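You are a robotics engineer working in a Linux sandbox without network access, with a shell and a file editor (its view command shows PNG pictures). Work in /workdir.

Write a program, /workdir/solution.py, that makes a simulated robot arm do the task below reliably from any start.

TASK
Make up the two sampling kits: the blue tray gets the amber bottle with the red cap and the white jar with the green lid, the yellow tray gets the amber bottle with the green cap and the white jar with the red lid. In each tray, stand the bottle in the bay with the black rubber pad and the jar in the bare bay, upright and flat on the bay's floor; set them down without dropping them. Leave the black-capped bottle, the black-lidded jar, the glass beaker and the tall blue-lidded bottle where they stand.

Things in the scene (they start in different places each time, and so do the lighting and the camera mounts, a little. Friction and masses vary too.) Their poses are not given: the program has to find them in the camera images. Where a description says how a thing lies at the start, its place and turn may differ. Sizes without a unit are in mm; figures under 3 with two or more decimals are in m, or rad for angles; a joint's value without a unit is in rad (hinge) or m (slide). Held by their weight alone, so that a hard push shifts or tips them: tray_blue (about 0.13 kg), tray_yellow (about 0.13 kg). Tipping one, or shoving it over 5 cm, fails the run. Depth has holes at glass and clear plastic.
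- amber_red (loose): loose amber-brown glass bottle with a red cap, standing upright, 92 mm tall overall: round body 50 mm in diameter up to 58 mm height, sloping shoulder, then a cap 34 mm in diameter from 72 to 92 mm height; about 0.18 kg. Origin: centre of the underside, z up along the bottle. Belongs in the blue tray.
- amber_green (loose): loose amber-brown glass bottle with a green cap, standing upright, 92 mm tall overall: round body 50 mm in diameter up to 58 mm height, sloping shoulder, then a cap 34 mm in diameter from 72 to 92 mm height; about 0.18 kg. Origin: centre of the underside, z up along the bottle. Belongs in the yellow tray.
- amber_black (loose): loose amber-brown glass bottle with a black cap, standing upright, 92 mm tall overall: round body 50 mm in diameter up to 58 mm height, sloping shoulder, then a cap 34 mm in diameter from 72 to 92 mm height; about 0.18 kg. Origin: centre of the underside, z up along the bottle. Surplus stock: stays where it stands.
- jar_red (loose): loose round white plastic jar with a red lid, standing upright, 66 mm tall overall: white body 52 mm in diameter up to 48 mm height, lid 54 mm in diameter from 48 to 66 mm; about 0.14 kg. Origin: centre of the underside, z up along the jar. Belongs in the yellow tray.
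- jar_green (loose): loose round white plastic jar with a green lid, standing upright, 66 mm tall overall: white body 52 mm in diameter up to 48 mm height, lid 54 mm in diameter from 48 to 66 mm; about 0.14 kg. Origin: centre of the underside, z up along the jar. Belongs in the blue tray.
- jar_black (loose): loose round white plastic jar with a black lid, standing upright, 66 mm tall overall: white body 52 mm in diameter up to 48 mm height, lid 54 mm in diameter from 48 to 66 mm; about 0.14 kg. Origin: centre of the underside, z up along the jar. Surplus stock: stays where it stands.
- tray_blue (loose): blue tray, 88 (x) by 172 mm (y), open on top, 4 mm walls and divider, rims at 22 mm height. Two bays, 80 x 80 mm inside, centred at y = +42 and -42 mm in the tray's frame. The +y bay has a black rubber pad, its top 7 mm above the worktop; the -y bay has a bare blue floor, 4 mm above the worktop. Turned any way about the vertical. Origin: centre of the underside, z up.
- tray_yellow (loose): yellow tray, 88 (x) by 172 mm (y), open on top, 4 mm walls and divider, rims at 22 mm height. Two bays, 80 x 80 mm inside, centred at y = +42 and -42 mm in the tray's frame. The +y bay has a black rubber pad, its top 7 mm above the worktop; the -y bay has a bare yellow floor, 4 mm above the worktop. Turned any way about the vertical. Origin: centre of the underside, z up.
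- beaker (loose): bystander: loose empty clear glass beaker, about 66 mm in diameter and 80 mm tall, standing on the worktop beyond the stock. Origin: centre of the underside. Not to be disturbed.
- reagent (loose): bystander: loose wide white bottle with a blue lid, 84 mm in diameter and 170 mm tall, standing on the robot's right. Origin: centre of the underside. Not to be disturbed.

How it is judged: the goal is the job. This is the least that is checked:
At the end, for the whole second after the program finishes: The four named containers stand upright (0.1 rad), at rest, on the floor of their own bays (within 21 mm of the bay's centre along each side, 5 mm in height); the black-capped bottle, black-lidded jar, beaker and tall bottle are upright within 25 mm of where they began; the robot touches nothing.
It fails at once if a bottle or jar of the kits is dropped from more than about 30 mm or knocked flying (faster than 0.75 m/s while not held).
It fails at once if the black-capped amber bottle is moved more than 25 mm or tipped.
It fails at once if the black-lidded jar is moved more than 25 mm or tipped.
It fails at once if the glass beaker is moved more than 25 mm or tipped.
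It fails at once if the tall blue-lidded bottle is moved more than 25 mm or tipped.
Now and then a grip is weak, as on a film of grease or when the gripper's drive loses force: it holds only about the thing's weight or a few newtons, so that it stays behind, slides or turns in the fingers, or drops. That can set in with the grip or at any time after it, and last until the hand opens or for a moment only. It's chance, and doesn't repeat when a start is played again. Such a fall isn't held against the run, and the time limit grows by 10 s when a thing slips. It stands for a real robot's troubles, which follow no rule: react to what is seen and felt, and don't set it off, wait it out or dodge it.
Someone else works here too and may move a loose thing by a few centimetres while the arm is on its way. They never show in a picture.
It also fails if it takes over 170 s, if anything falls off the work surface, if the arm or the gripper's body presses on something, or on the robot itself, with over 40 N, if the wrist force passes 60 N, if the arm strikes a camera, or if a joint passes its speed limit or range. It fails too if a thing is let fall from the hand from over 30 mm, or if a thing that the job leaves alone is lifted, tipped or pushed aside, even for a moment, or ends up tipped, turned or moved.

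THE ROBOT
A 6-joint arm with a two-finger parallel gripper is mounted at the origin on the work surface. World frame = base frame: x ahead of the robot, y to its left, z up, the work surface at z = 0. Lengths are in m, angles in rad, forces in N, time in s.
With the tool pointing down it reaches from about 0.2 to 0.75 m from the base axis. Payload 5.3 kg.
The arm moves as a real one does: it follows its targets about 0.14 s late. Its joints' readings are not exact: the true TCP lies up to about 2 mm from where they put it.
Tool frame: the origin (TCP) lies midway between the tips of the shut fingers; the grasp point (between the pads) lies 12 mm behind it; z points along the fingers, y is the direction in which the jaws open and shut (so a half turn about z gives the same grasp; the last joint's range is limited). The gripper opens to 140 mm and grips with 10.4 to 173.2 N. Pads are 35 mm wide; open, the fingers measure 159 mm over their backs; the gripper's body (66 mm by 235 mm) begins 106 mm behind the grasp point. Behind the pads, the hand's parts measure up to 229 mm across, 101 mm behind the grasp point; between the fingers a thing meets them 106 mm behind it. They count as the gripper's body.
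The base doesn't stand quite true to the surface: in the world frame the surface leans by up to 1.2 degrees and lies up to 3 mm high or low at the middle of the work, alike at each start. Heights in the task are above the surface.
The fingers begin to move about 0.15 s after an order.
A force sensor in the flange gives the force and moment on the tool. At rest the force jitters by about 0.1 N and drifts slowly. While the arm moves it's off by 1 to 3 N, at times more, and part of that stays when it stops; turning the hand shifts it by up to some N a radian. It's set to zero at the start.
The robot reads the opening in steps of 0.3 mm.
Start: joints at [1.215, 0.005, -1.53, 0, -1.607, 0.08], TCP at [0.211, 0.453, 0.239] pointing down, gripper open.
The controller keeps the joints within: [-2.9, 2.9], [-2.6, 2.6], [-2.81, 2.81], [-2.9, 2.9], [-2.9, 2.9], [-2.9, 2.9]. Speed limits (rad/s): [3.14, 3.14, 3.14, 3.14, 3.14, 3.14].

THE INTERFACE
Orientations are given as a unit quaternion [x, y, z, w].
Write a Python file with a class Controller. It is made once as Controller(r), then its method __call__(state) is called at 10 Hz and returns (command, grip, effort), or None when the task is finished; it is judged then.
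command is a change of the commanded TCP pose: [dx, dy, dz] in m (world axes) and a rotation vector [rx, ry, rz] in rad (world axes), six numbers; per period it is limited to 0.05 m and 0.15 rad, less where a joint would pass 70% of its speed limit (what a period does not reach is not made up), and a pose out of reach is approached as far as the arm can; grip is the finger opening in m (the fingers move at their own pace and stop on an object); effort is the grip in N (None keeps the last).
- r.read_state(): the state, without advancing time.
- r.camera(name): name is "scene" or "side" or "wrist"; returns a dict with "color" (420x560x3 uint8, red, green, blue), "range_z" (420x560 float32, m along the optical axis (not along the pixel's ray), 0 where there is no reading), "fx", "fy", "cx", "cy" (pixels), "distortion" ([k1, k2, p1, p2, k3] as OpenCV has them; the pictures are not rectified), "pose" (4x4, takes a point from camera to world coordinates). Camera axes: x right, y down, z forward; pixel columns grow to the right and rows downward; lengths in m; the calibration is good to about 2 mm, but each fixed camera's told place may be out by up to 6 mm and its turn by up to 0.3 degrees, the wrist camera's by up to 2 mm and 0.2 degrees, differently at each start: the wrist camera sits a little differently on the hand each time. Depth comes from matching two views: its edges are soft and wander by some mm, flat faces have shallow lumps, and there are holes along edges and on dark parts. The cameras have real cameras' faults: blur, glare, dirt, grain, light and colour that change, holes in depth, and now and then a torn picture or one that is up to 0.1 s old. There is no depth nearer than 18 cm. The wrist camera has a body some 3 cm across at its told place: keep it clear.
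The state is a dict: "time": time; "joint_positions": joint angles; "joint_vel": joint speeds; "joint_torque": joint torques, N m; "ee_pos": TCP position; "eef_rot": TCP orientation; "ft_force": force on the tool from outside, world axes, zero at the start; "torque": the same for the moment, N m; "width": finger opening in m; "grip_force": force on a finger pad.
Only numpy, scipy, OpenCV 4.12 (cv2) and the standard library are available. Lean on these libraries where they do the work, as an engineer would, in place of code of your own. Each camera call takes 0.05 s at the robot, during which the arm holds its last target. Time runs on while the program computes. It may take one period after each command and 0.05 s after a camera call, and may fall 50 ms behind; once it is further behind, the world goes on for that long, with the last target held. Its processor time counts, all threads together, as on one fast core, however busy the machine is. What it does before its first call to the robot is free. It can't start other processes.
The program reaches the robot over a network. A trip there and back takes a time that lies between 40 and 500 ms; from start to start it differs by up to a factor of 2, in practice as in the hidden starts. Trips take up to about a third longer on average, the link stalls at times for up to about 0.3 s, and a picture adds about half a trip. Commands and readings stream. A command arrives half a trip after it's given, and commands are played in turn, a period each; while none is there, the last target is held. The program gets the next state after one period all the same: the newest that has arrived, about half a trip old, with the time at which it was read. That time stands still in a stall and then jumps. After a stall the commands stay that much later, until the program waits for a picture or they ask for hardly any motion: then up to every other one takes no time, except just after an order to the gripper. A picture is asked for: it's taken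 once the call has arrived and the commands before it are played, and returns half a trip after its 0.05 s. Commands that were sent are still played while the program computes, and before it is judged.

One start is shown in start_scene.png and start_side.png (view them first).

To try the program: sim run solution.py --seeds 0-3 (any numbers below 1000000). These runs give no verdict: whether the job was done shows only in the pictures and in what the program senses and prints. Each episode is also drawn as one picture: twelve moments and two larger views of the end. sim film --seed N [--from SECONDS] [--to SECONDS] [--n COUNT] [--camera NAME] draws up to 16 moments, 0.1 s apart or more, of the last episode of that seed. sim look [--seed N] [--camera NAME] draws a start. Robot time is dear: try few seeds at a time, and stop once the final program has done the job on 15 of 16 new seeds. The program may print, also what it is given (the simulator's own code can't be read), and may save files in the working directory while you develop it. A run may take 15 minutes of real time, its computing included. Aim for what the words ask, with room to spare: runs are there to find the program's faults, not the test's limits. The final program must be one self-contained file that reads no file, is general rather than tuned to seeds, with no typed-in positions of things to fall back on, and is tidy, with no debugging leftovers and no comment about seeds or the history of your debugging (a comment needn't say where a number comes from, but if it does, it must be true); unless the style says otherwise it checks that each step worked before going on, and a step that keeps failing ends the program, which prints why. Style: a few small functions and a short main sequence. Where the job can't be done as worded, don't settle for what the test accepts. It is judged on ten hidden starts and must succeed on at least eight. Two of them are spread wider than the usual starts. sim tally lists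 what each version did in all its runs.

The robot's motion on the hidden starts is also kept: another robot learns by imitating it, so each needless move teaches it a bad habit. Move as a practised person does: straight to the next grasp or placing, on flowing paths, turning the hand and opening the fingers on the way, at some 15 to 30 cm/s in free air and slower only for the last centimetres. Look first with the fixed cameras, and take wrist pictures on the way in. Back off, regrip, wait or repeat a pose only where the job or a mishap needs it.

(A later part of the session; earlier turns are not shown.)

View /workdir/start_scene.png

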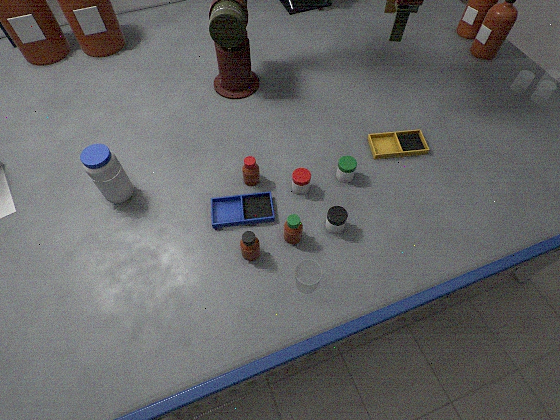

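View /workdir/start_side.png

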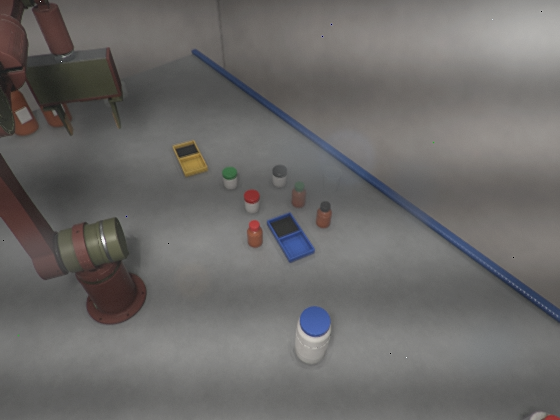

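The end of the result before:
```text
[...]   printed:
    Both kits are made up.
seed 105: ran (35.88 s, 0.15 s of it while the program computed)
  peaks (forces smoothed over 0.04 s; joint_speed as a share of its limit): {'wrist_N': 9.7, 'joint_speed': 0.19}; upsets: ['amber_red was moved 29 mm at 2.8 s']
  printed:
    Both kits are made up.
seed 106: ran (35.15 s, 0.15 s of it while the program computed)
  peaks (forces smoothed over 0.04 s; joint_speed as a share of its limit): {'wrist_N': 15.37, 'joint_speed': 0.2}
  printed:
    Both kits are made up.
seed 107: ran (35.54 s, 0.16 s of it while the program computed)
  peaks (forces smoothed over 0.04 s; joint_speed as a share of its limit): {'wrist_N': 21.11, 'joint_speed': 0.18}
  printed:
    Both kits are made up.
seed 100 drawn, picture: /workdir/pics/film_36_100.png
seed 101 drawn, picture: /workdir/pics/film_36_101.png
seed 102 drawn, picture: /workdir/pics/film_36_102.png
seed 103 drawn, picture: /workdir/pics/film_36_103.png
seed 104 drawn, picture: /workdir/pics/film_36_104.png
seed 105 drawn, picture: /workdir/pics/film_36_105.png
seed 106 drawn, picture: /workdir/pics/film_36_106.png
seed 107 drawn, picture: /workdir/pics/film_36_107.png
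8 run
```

```bash
cd /workdir; cat > mont.py <<'E'
import cv2,sys,numpy as np,glob
rows=[]
for s in sys.argv[2:]:
    im=cv2.imread(sorted(glob.glob(f'pics/film_*_{s}.png'))[-1])
    a=cv2.resize(im[50:190,30:250],None,fx=2,fy=2,interpolation=cv2.INTER_CUBIC);b=cv2.resize(im[500:640,930:1150],None,fx=2,fy=2,interpolation=cv2.INTER_CUBIC)
    r=np.hstack([a,b,cv2.resize(im[675:,:600],(373,280)),im[780:1060,740:1130]]);cv2.putText(r,s,(5,25),0,.8,(0,255,255),2);rows.append(r)
cv2.imwrite(sys.argv[1],np.vstack(rows))
E
python3 mont.py pics/m1.png 100 101 102 103; python3 mont.py pics/m2.png 104 105 106 107
```

View /workdir/pics/m1.png

View /workdir/pics/m2.png

View /workdir/pics/film_36_103.png

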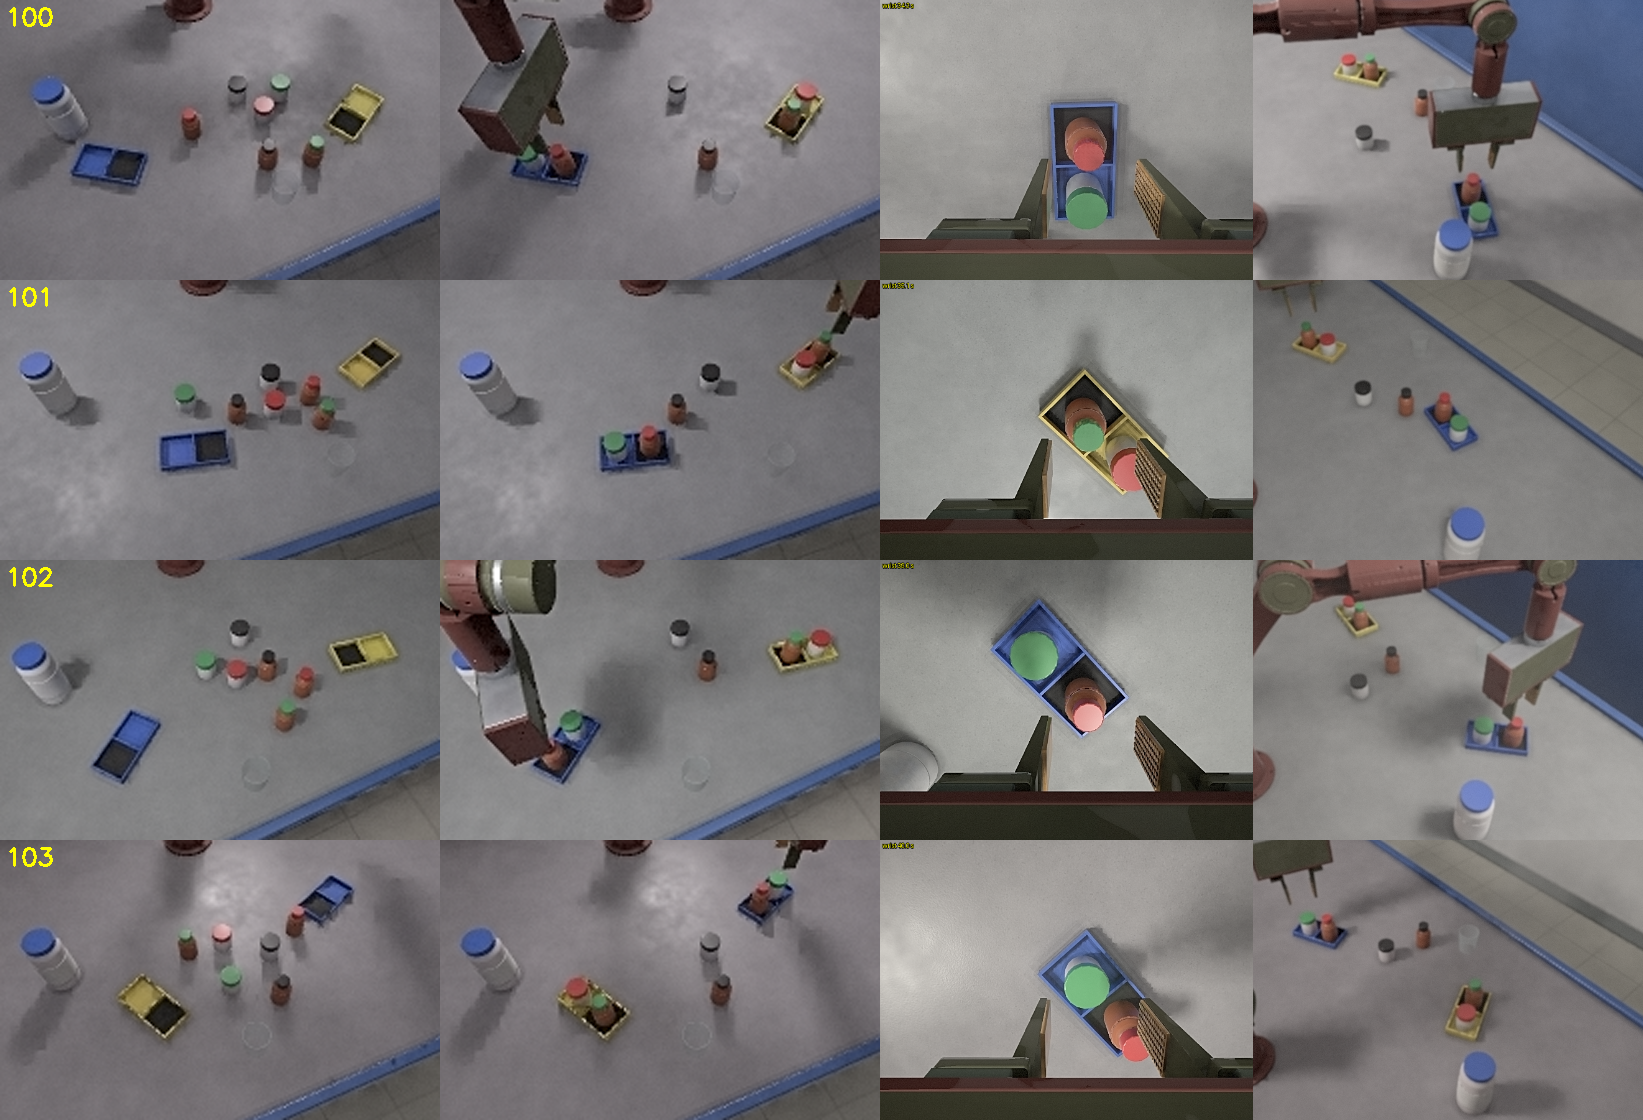

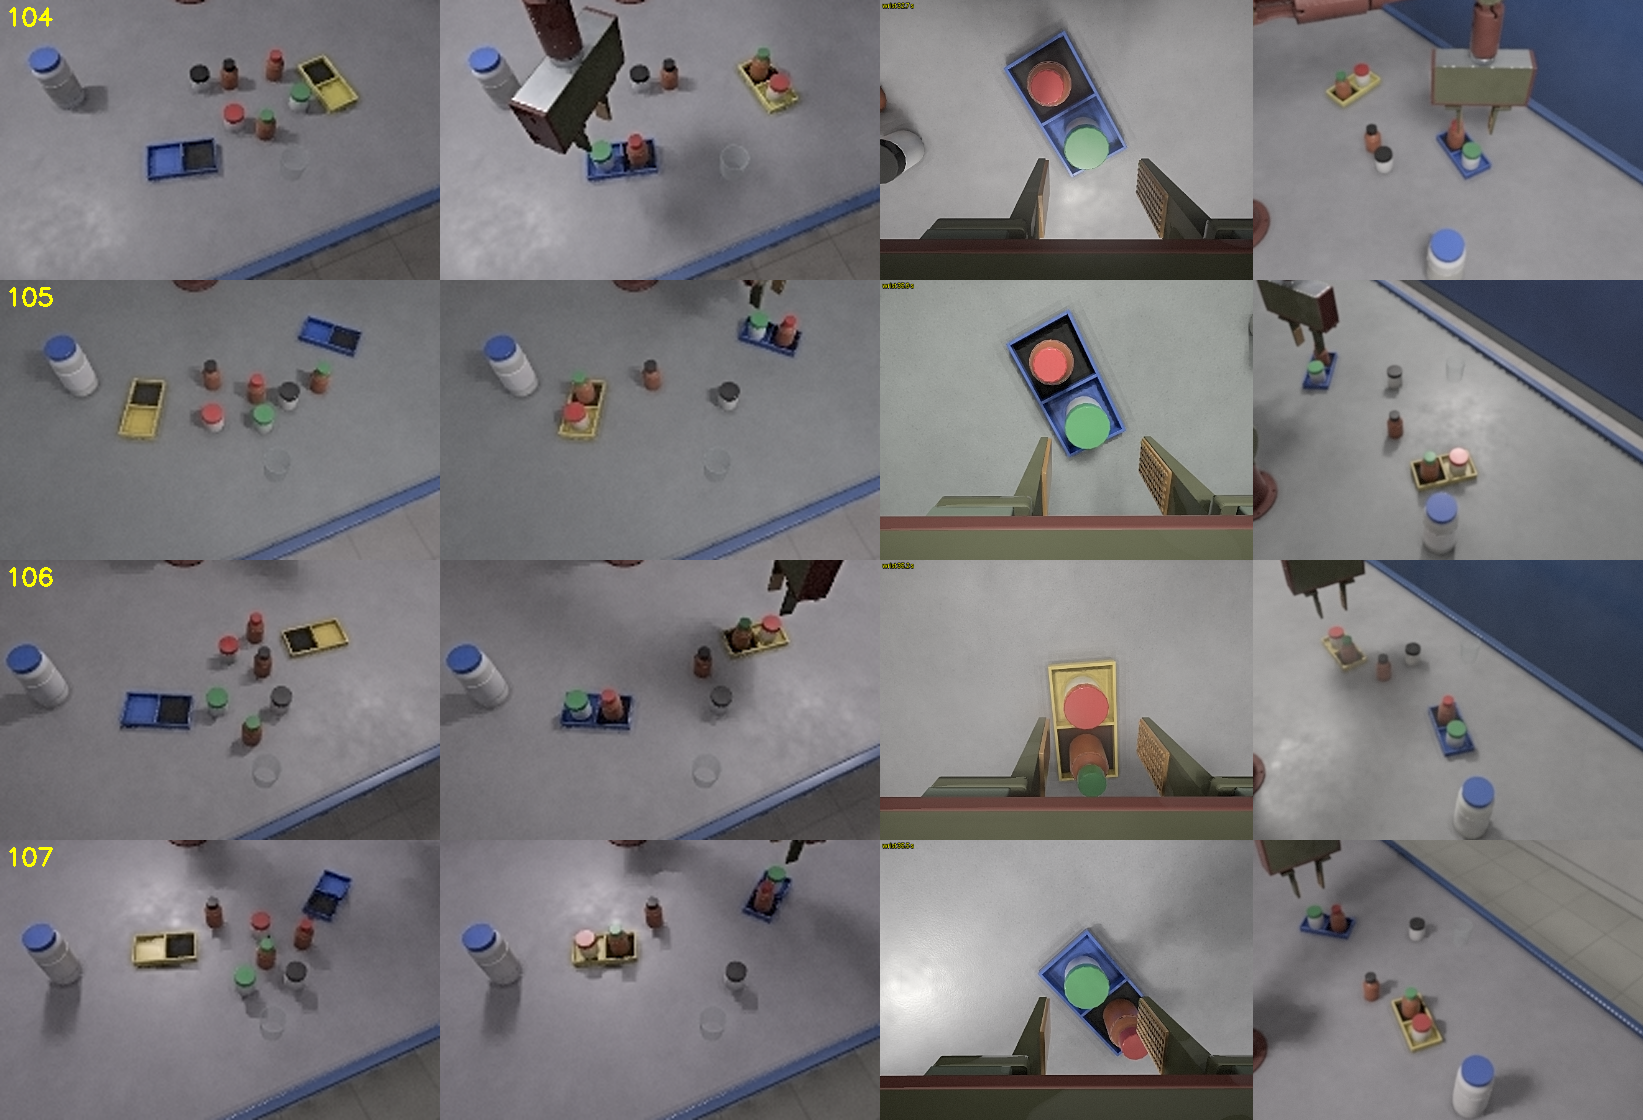

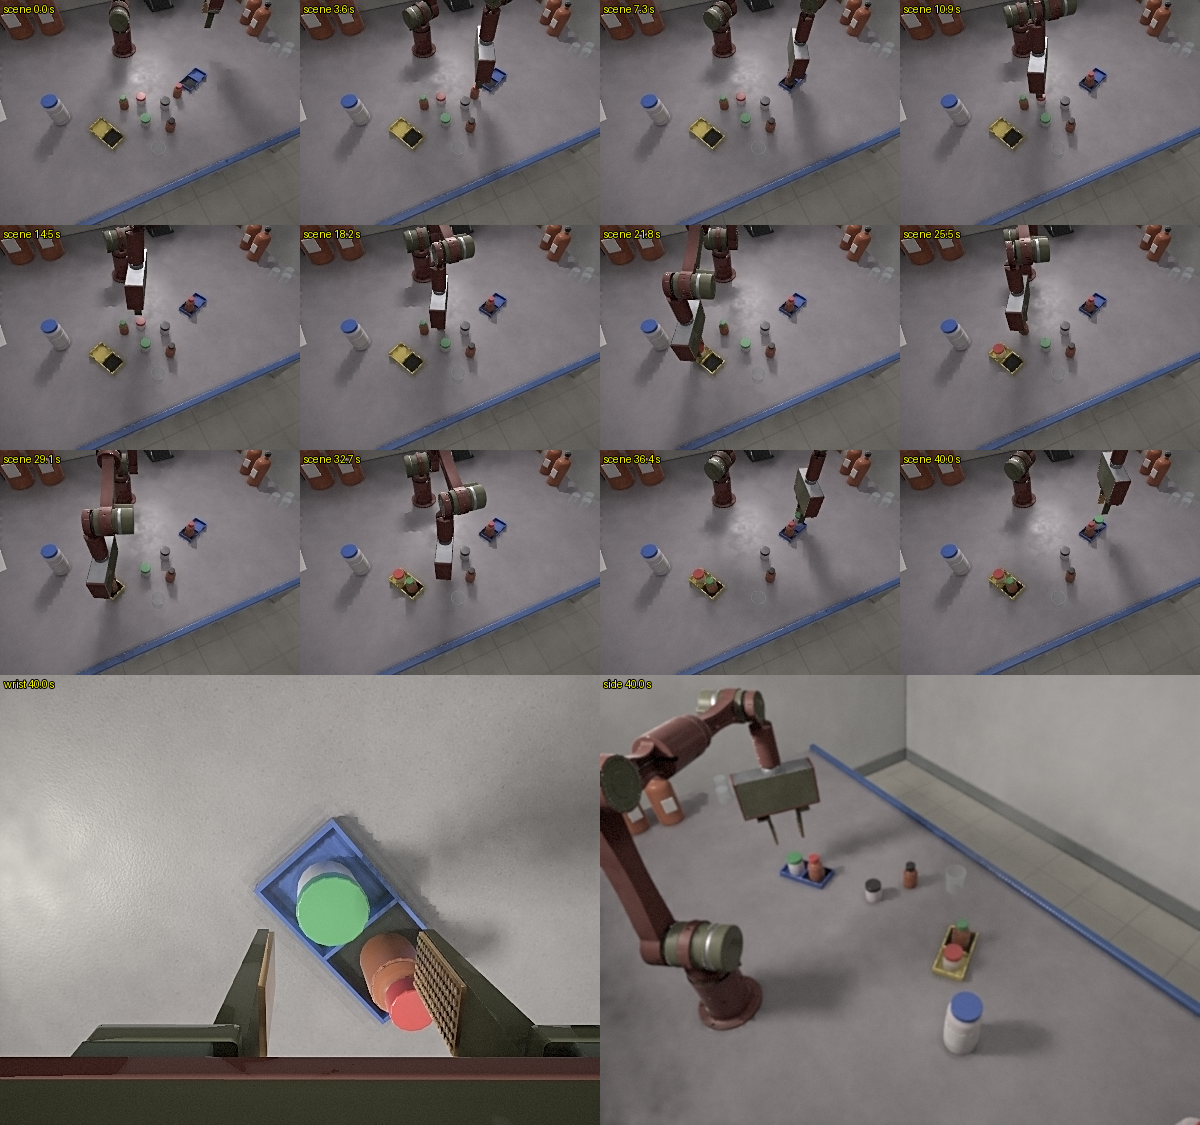

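```bash
cd /workdir; sim film --seed 103 --from 11.6 --to 14.6 --n 16 --camera wrist
```

```bash
cd /workdir; python3 - <<'E'
import pickle,numpy as np
for f in '17852196 17853265 17855184 17854999 17871142 17872041 18153211 18163207'.split():
    log,_=pickle.load(open(f'data/r_{f}.pkl','rb'));o=[]
    for i in range(1,len(log)-6):
        a,b=log[i-1][1],log[i][1]
        if a and b and a[1]<.05<b[1] and log[i][0]['grip_force']>12:
            n=sum(1 for j in range(i-8,i) if -.001<log[j][1][0][2]<-.0006)
            o.append((round(max(log[j][0]['ft_force'][2] for j in range(i-2,i+5))),n))
    print(f,o)
E
```

```text
picture: /workdir/pics/part_3_103.png
```

```text
17852196 [(8, 1), (9, 1), (9, 1), (9, 1)]
17853265 [(9, 1), (8, 1), (8, 1), (9, 1)]
17855184 [(12, 1), (6, 1), (6, 1), (6, 1)]
17854999 [(8, 1), (9, 1), (7, 1), (9, 1)]
17871142 [(10, 1), (11, 1), (3, 1), (1, 3)]
17872041 [(8, 1), (9, 1), (9, 1), (9, 1)]
18153211 [(3, 1), (8, 1), (9, 1), (12, 1)]
18163207 [(5, 1), (7, 1), (6, 1)]
```

View /workdir/pics/part_3_103.png

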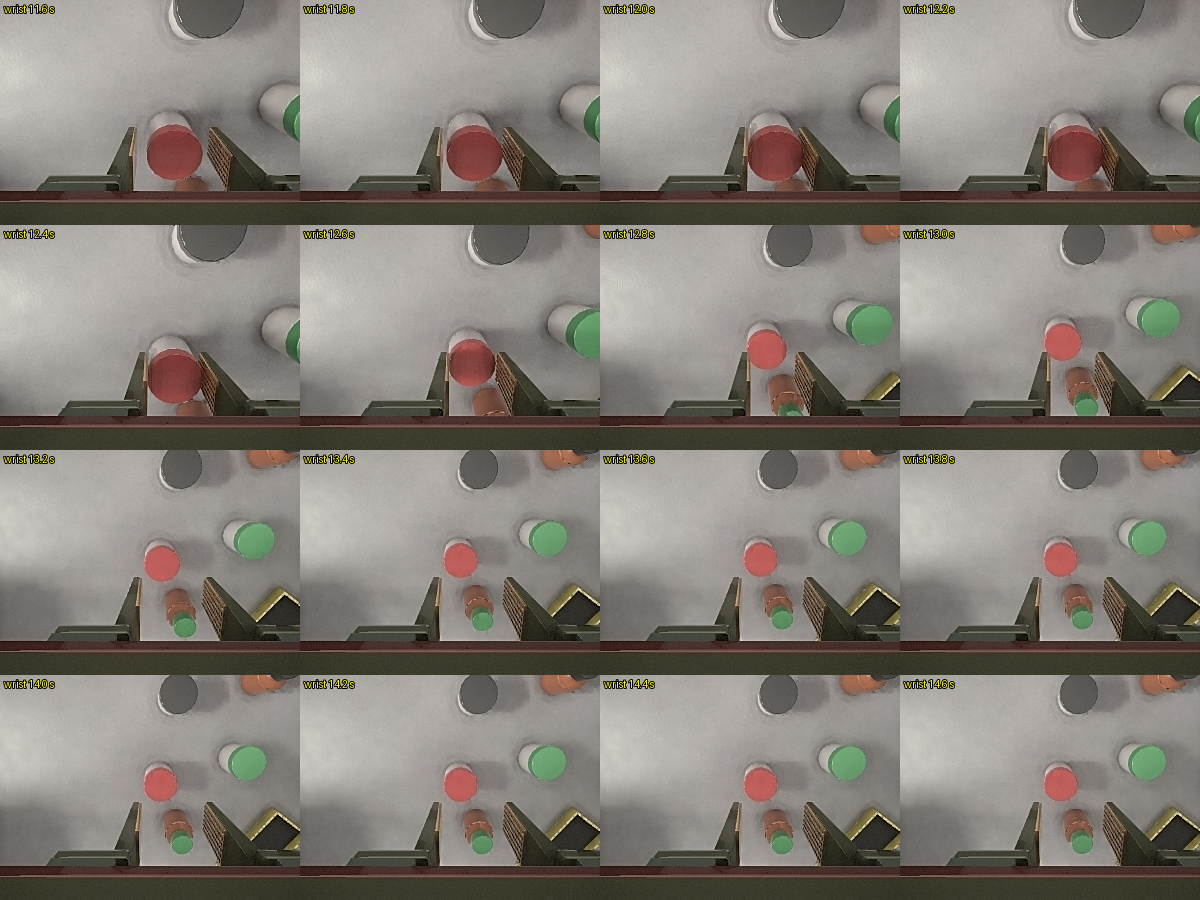

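```bash
cd /workdir; sim run solution.py --seeds 108-115 | grep -v drawn; python3 mont.py pics/m1.png 108 109 110 111; python3 mont.py pics/m2.png 112 113 114 115
```

View /workdir/pics/m1.png

View /workdir/pics/m2.png

```text
seed 108: ran (35.57 s, 0.17 s of it while the program computed)
  peaks (forces smoothed over 0.04 s; joint_speed as a share of its limit): {'wrist_N': 11.03, 'joint_speed': 0.24}; upsets: ['amber_red was moved 27 mm at 2.7 s']
  printed:
    Both kits are made up.
seed 109: ran (40.24 s, 0.14 s of it while the program computed)
  peaks (forces smoothed over 0.04 s; joint_speed as a share of its limit): {'wrist_N': 29.38, 'joint_speed': 0.34}
  printed:
    Both kits are made up.
seed 110: ran (35.97 s, 0.16 s of it while the program computed)
  peaks (forces smoothed over 0.04 s; joint_speed as a share of its limit): {'wrist_N': 13.05, 'joint_speed': 0.2}
  printed:
    Both kits are made up.
seed 111: ran (33.42 s, 0.15 s of it while the program computed)
  peaks (forces smoothed over 0.04 s; joint_speed as a share of its limit): {'wrist_N': 10.39, 'joint_speed': 0.28}
  printed:
    Both kits are made up.
seed 112: ran (38.88 s, 0.17 s of it while the program computed)
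  peaks (forces smoothed over 0.04 s; joint_speed as a share of its limit): {'wrist_N': 31.27, 'joint_speed': 0.37}
  printed:
    green bottle: the grip faded; gripping again
    Both kits are made up.
seed 113: ran (31.11 s, 0.16 s of it while the program computed)
  peaks (forces smoothed over 0.04 s; joint_speed as a share of its limit): {'wrist_N': 16.73, 'joint_speed': 0.2}
  printed:
    Both kits are made up.
seed 114: ran (34.95 s, 0.16 s of it while the program computed)
  peaks (forces smoothed over 0.04 s; joint_speed as a share of its limit): {'wrist_N': 9.14, 'joint_speed': 0.26}
  printed:
    Both kits are made up.
seed 115: ran (32.45 s, 0.16 s of it while the program computed)
  peaks (forces smoothed over 0.04 s; joint_speed as a share of its limit): {'wrist_N': 13.2, 'joint_speed': 0.24}
  printed:
    Both kits are made up.
8 run
```

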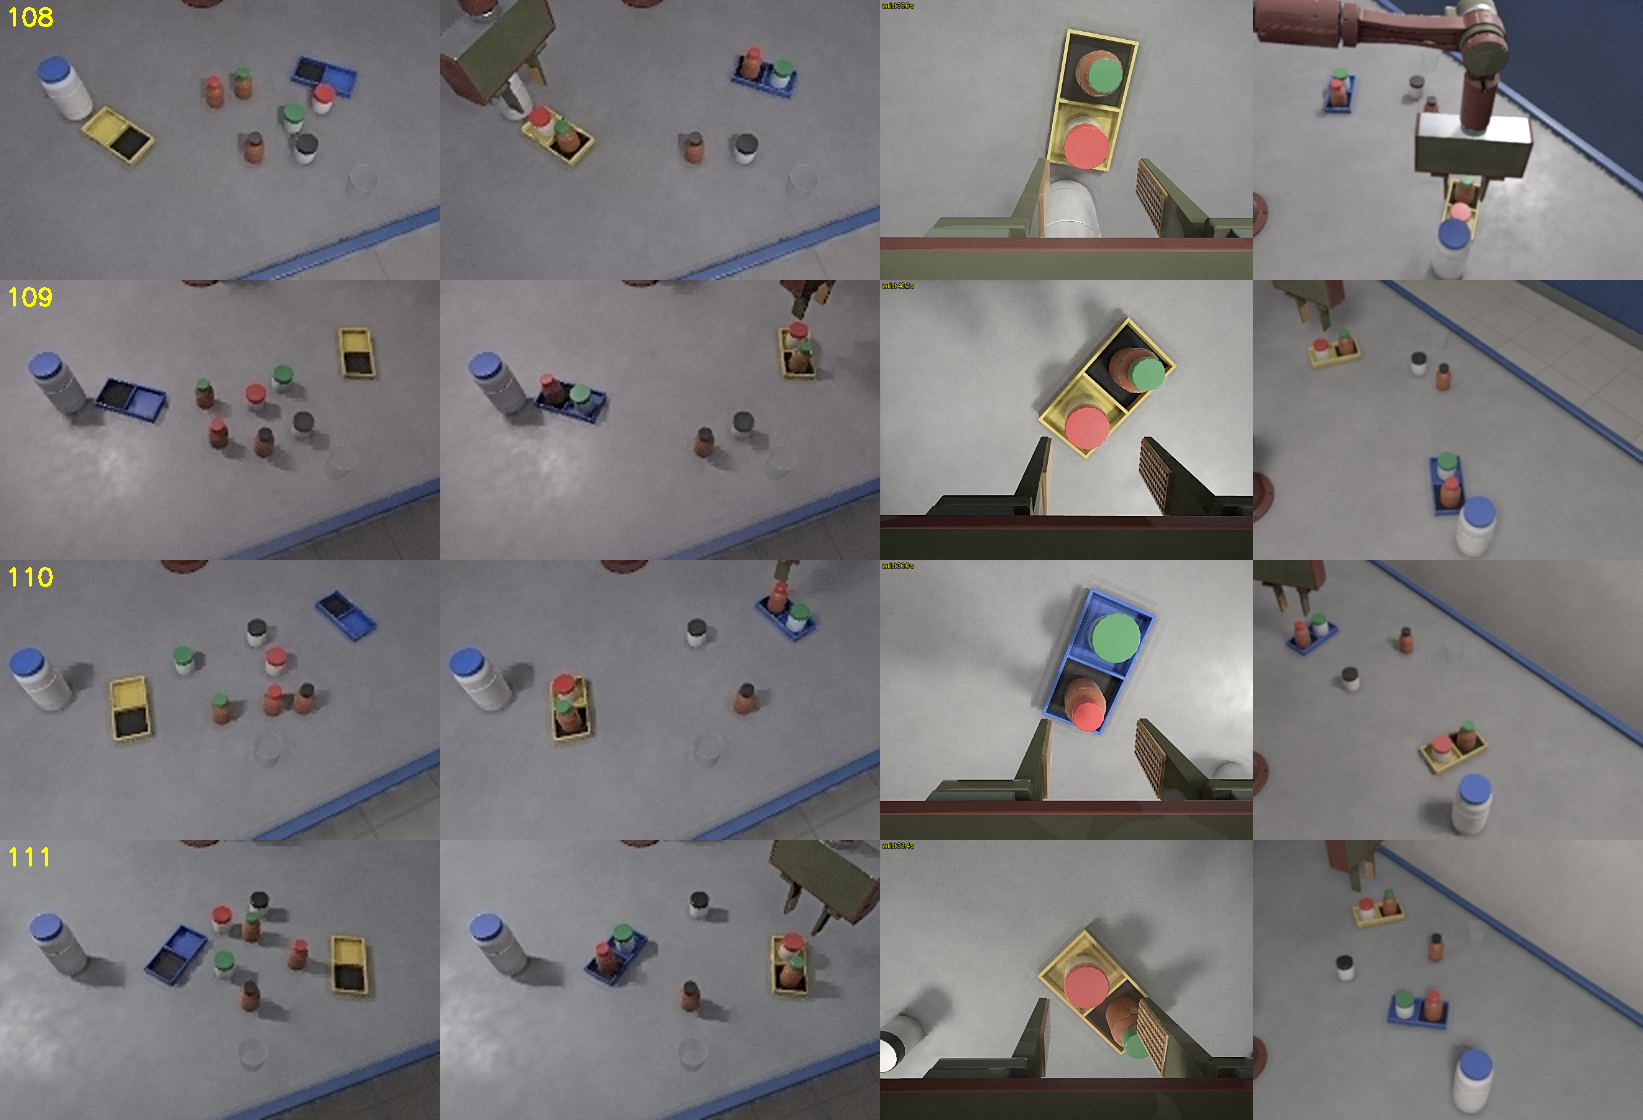

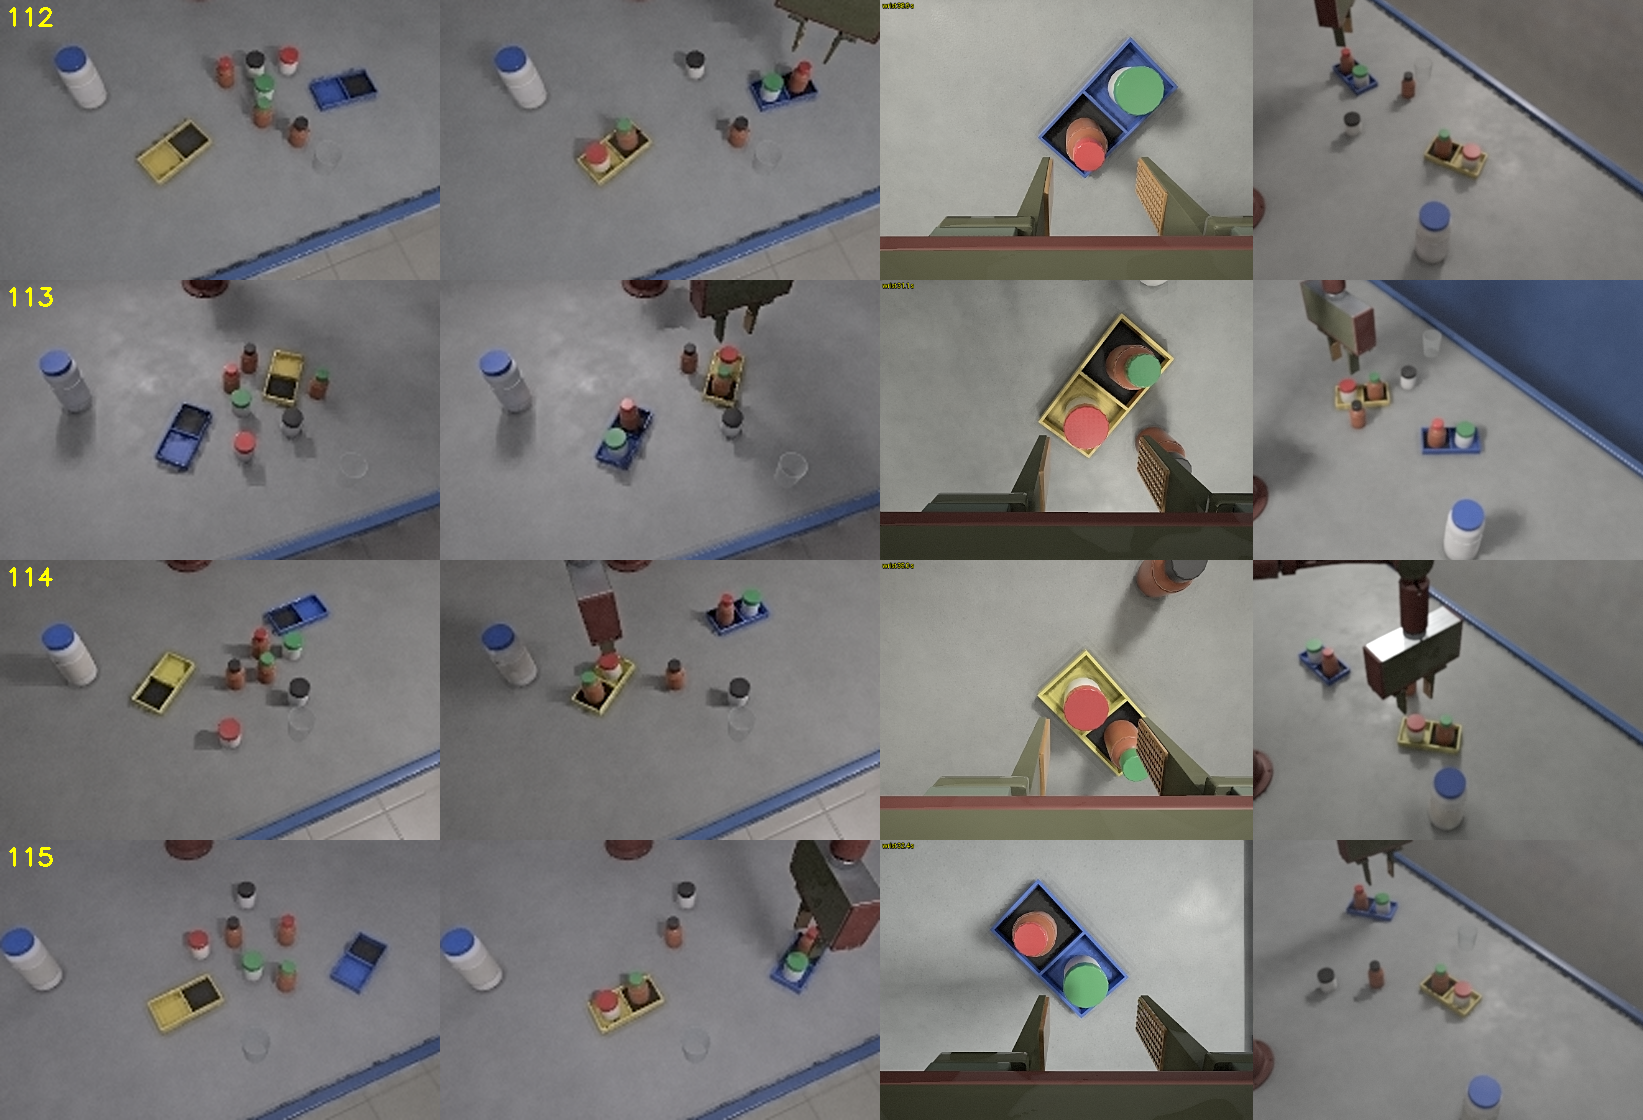

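```bash
cd /workdir; ls pics/film_*_109.png; cp pics/film_*_109.png pics/f109.png; sim tally | tail -12; sim film --seed 109 --from 12 --to 32 --n 16 --camera side
```

View /workdir/pics/f109.png

```text
pics/film_44_109.png
version 1, probe.py: 4 runs, on seeds 0-3; peak wrist force 2 N, highest fall 0 mm, largest shift of a thing to be left alone 0 mm
version 2, dev.py: 4 runs, on seeds 0-3; peak wrist force 15 N, highest fall 0 mm, largest shift of a thing to be left alone 0 mm
version 3, dev.py: 6 runs, on seeds 4-9; peak wrist force 11 N, highest fall 0 mm, largest shift of a thing to be left alone 0 mm
version 4, drop.py: 4 runs, on seeds 10-13; peak wrist force 7 N, highest fall 84 mm, largest shift of a thing to be left alone 8 mm
version 5, drop.py: 4 runs, on seeds 10-13; peak wrist force 44 N, highest fall 97 mm, largest shift of a thing to be left alone 0 mm
version 6, drop.py: 6 runs, on seeds 14-19; peak wrist force 32 N, highest fall 94 mm, largest shift of a thing to be left alone 16 mm
version 7, solution.py as it stands: 16 runs, on seeds 100-115; peak wrist force 31 N, highest fall 0 mm, largest shift of a thing to be left alone 0 mm
picture: /workdir/pics/part_4_109.png
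```

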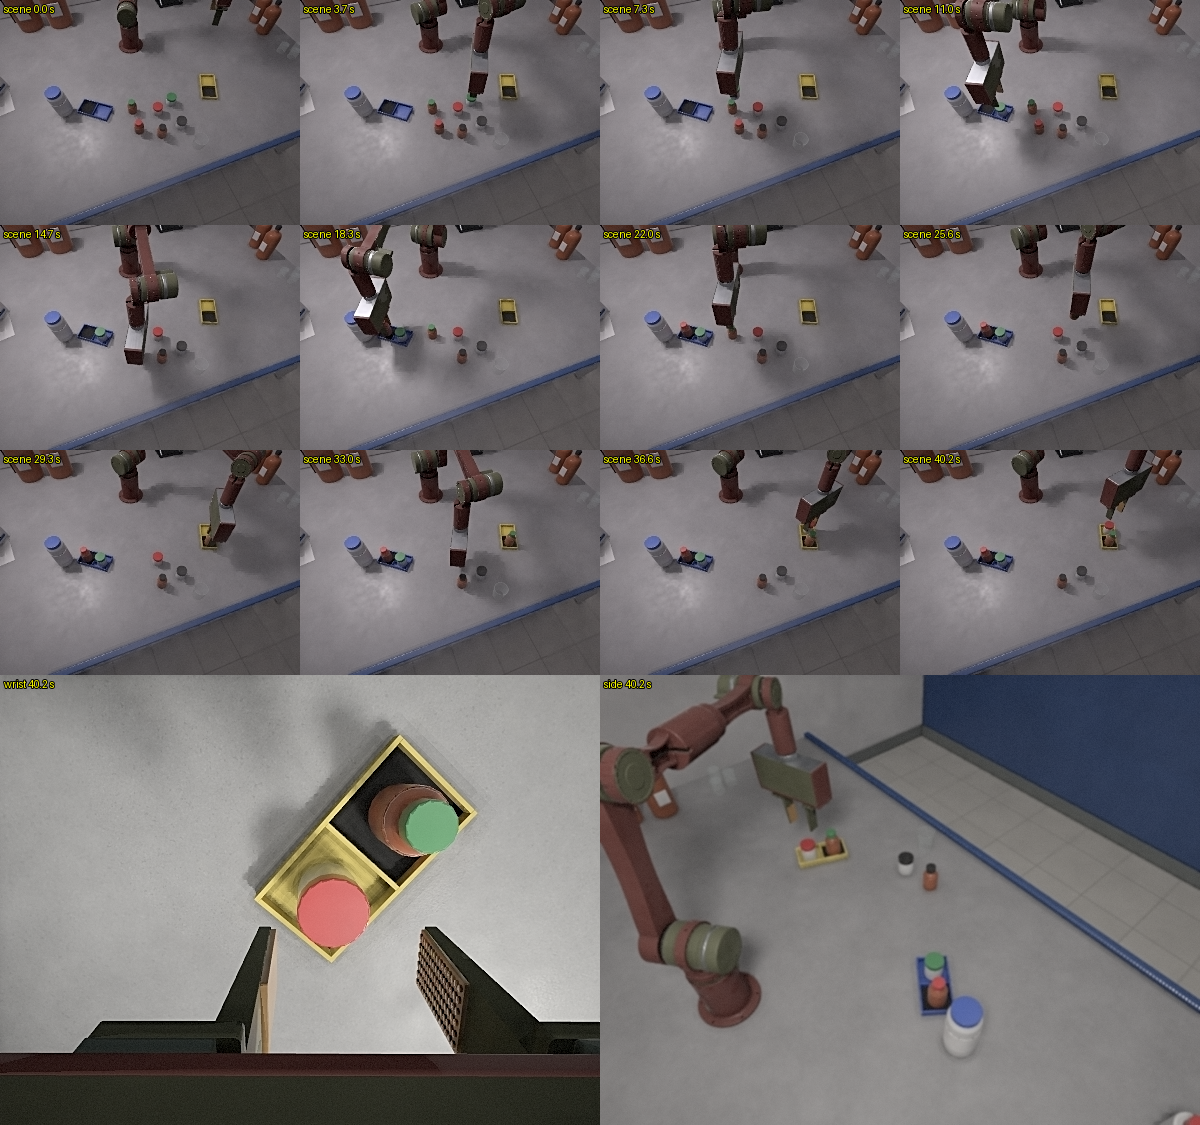

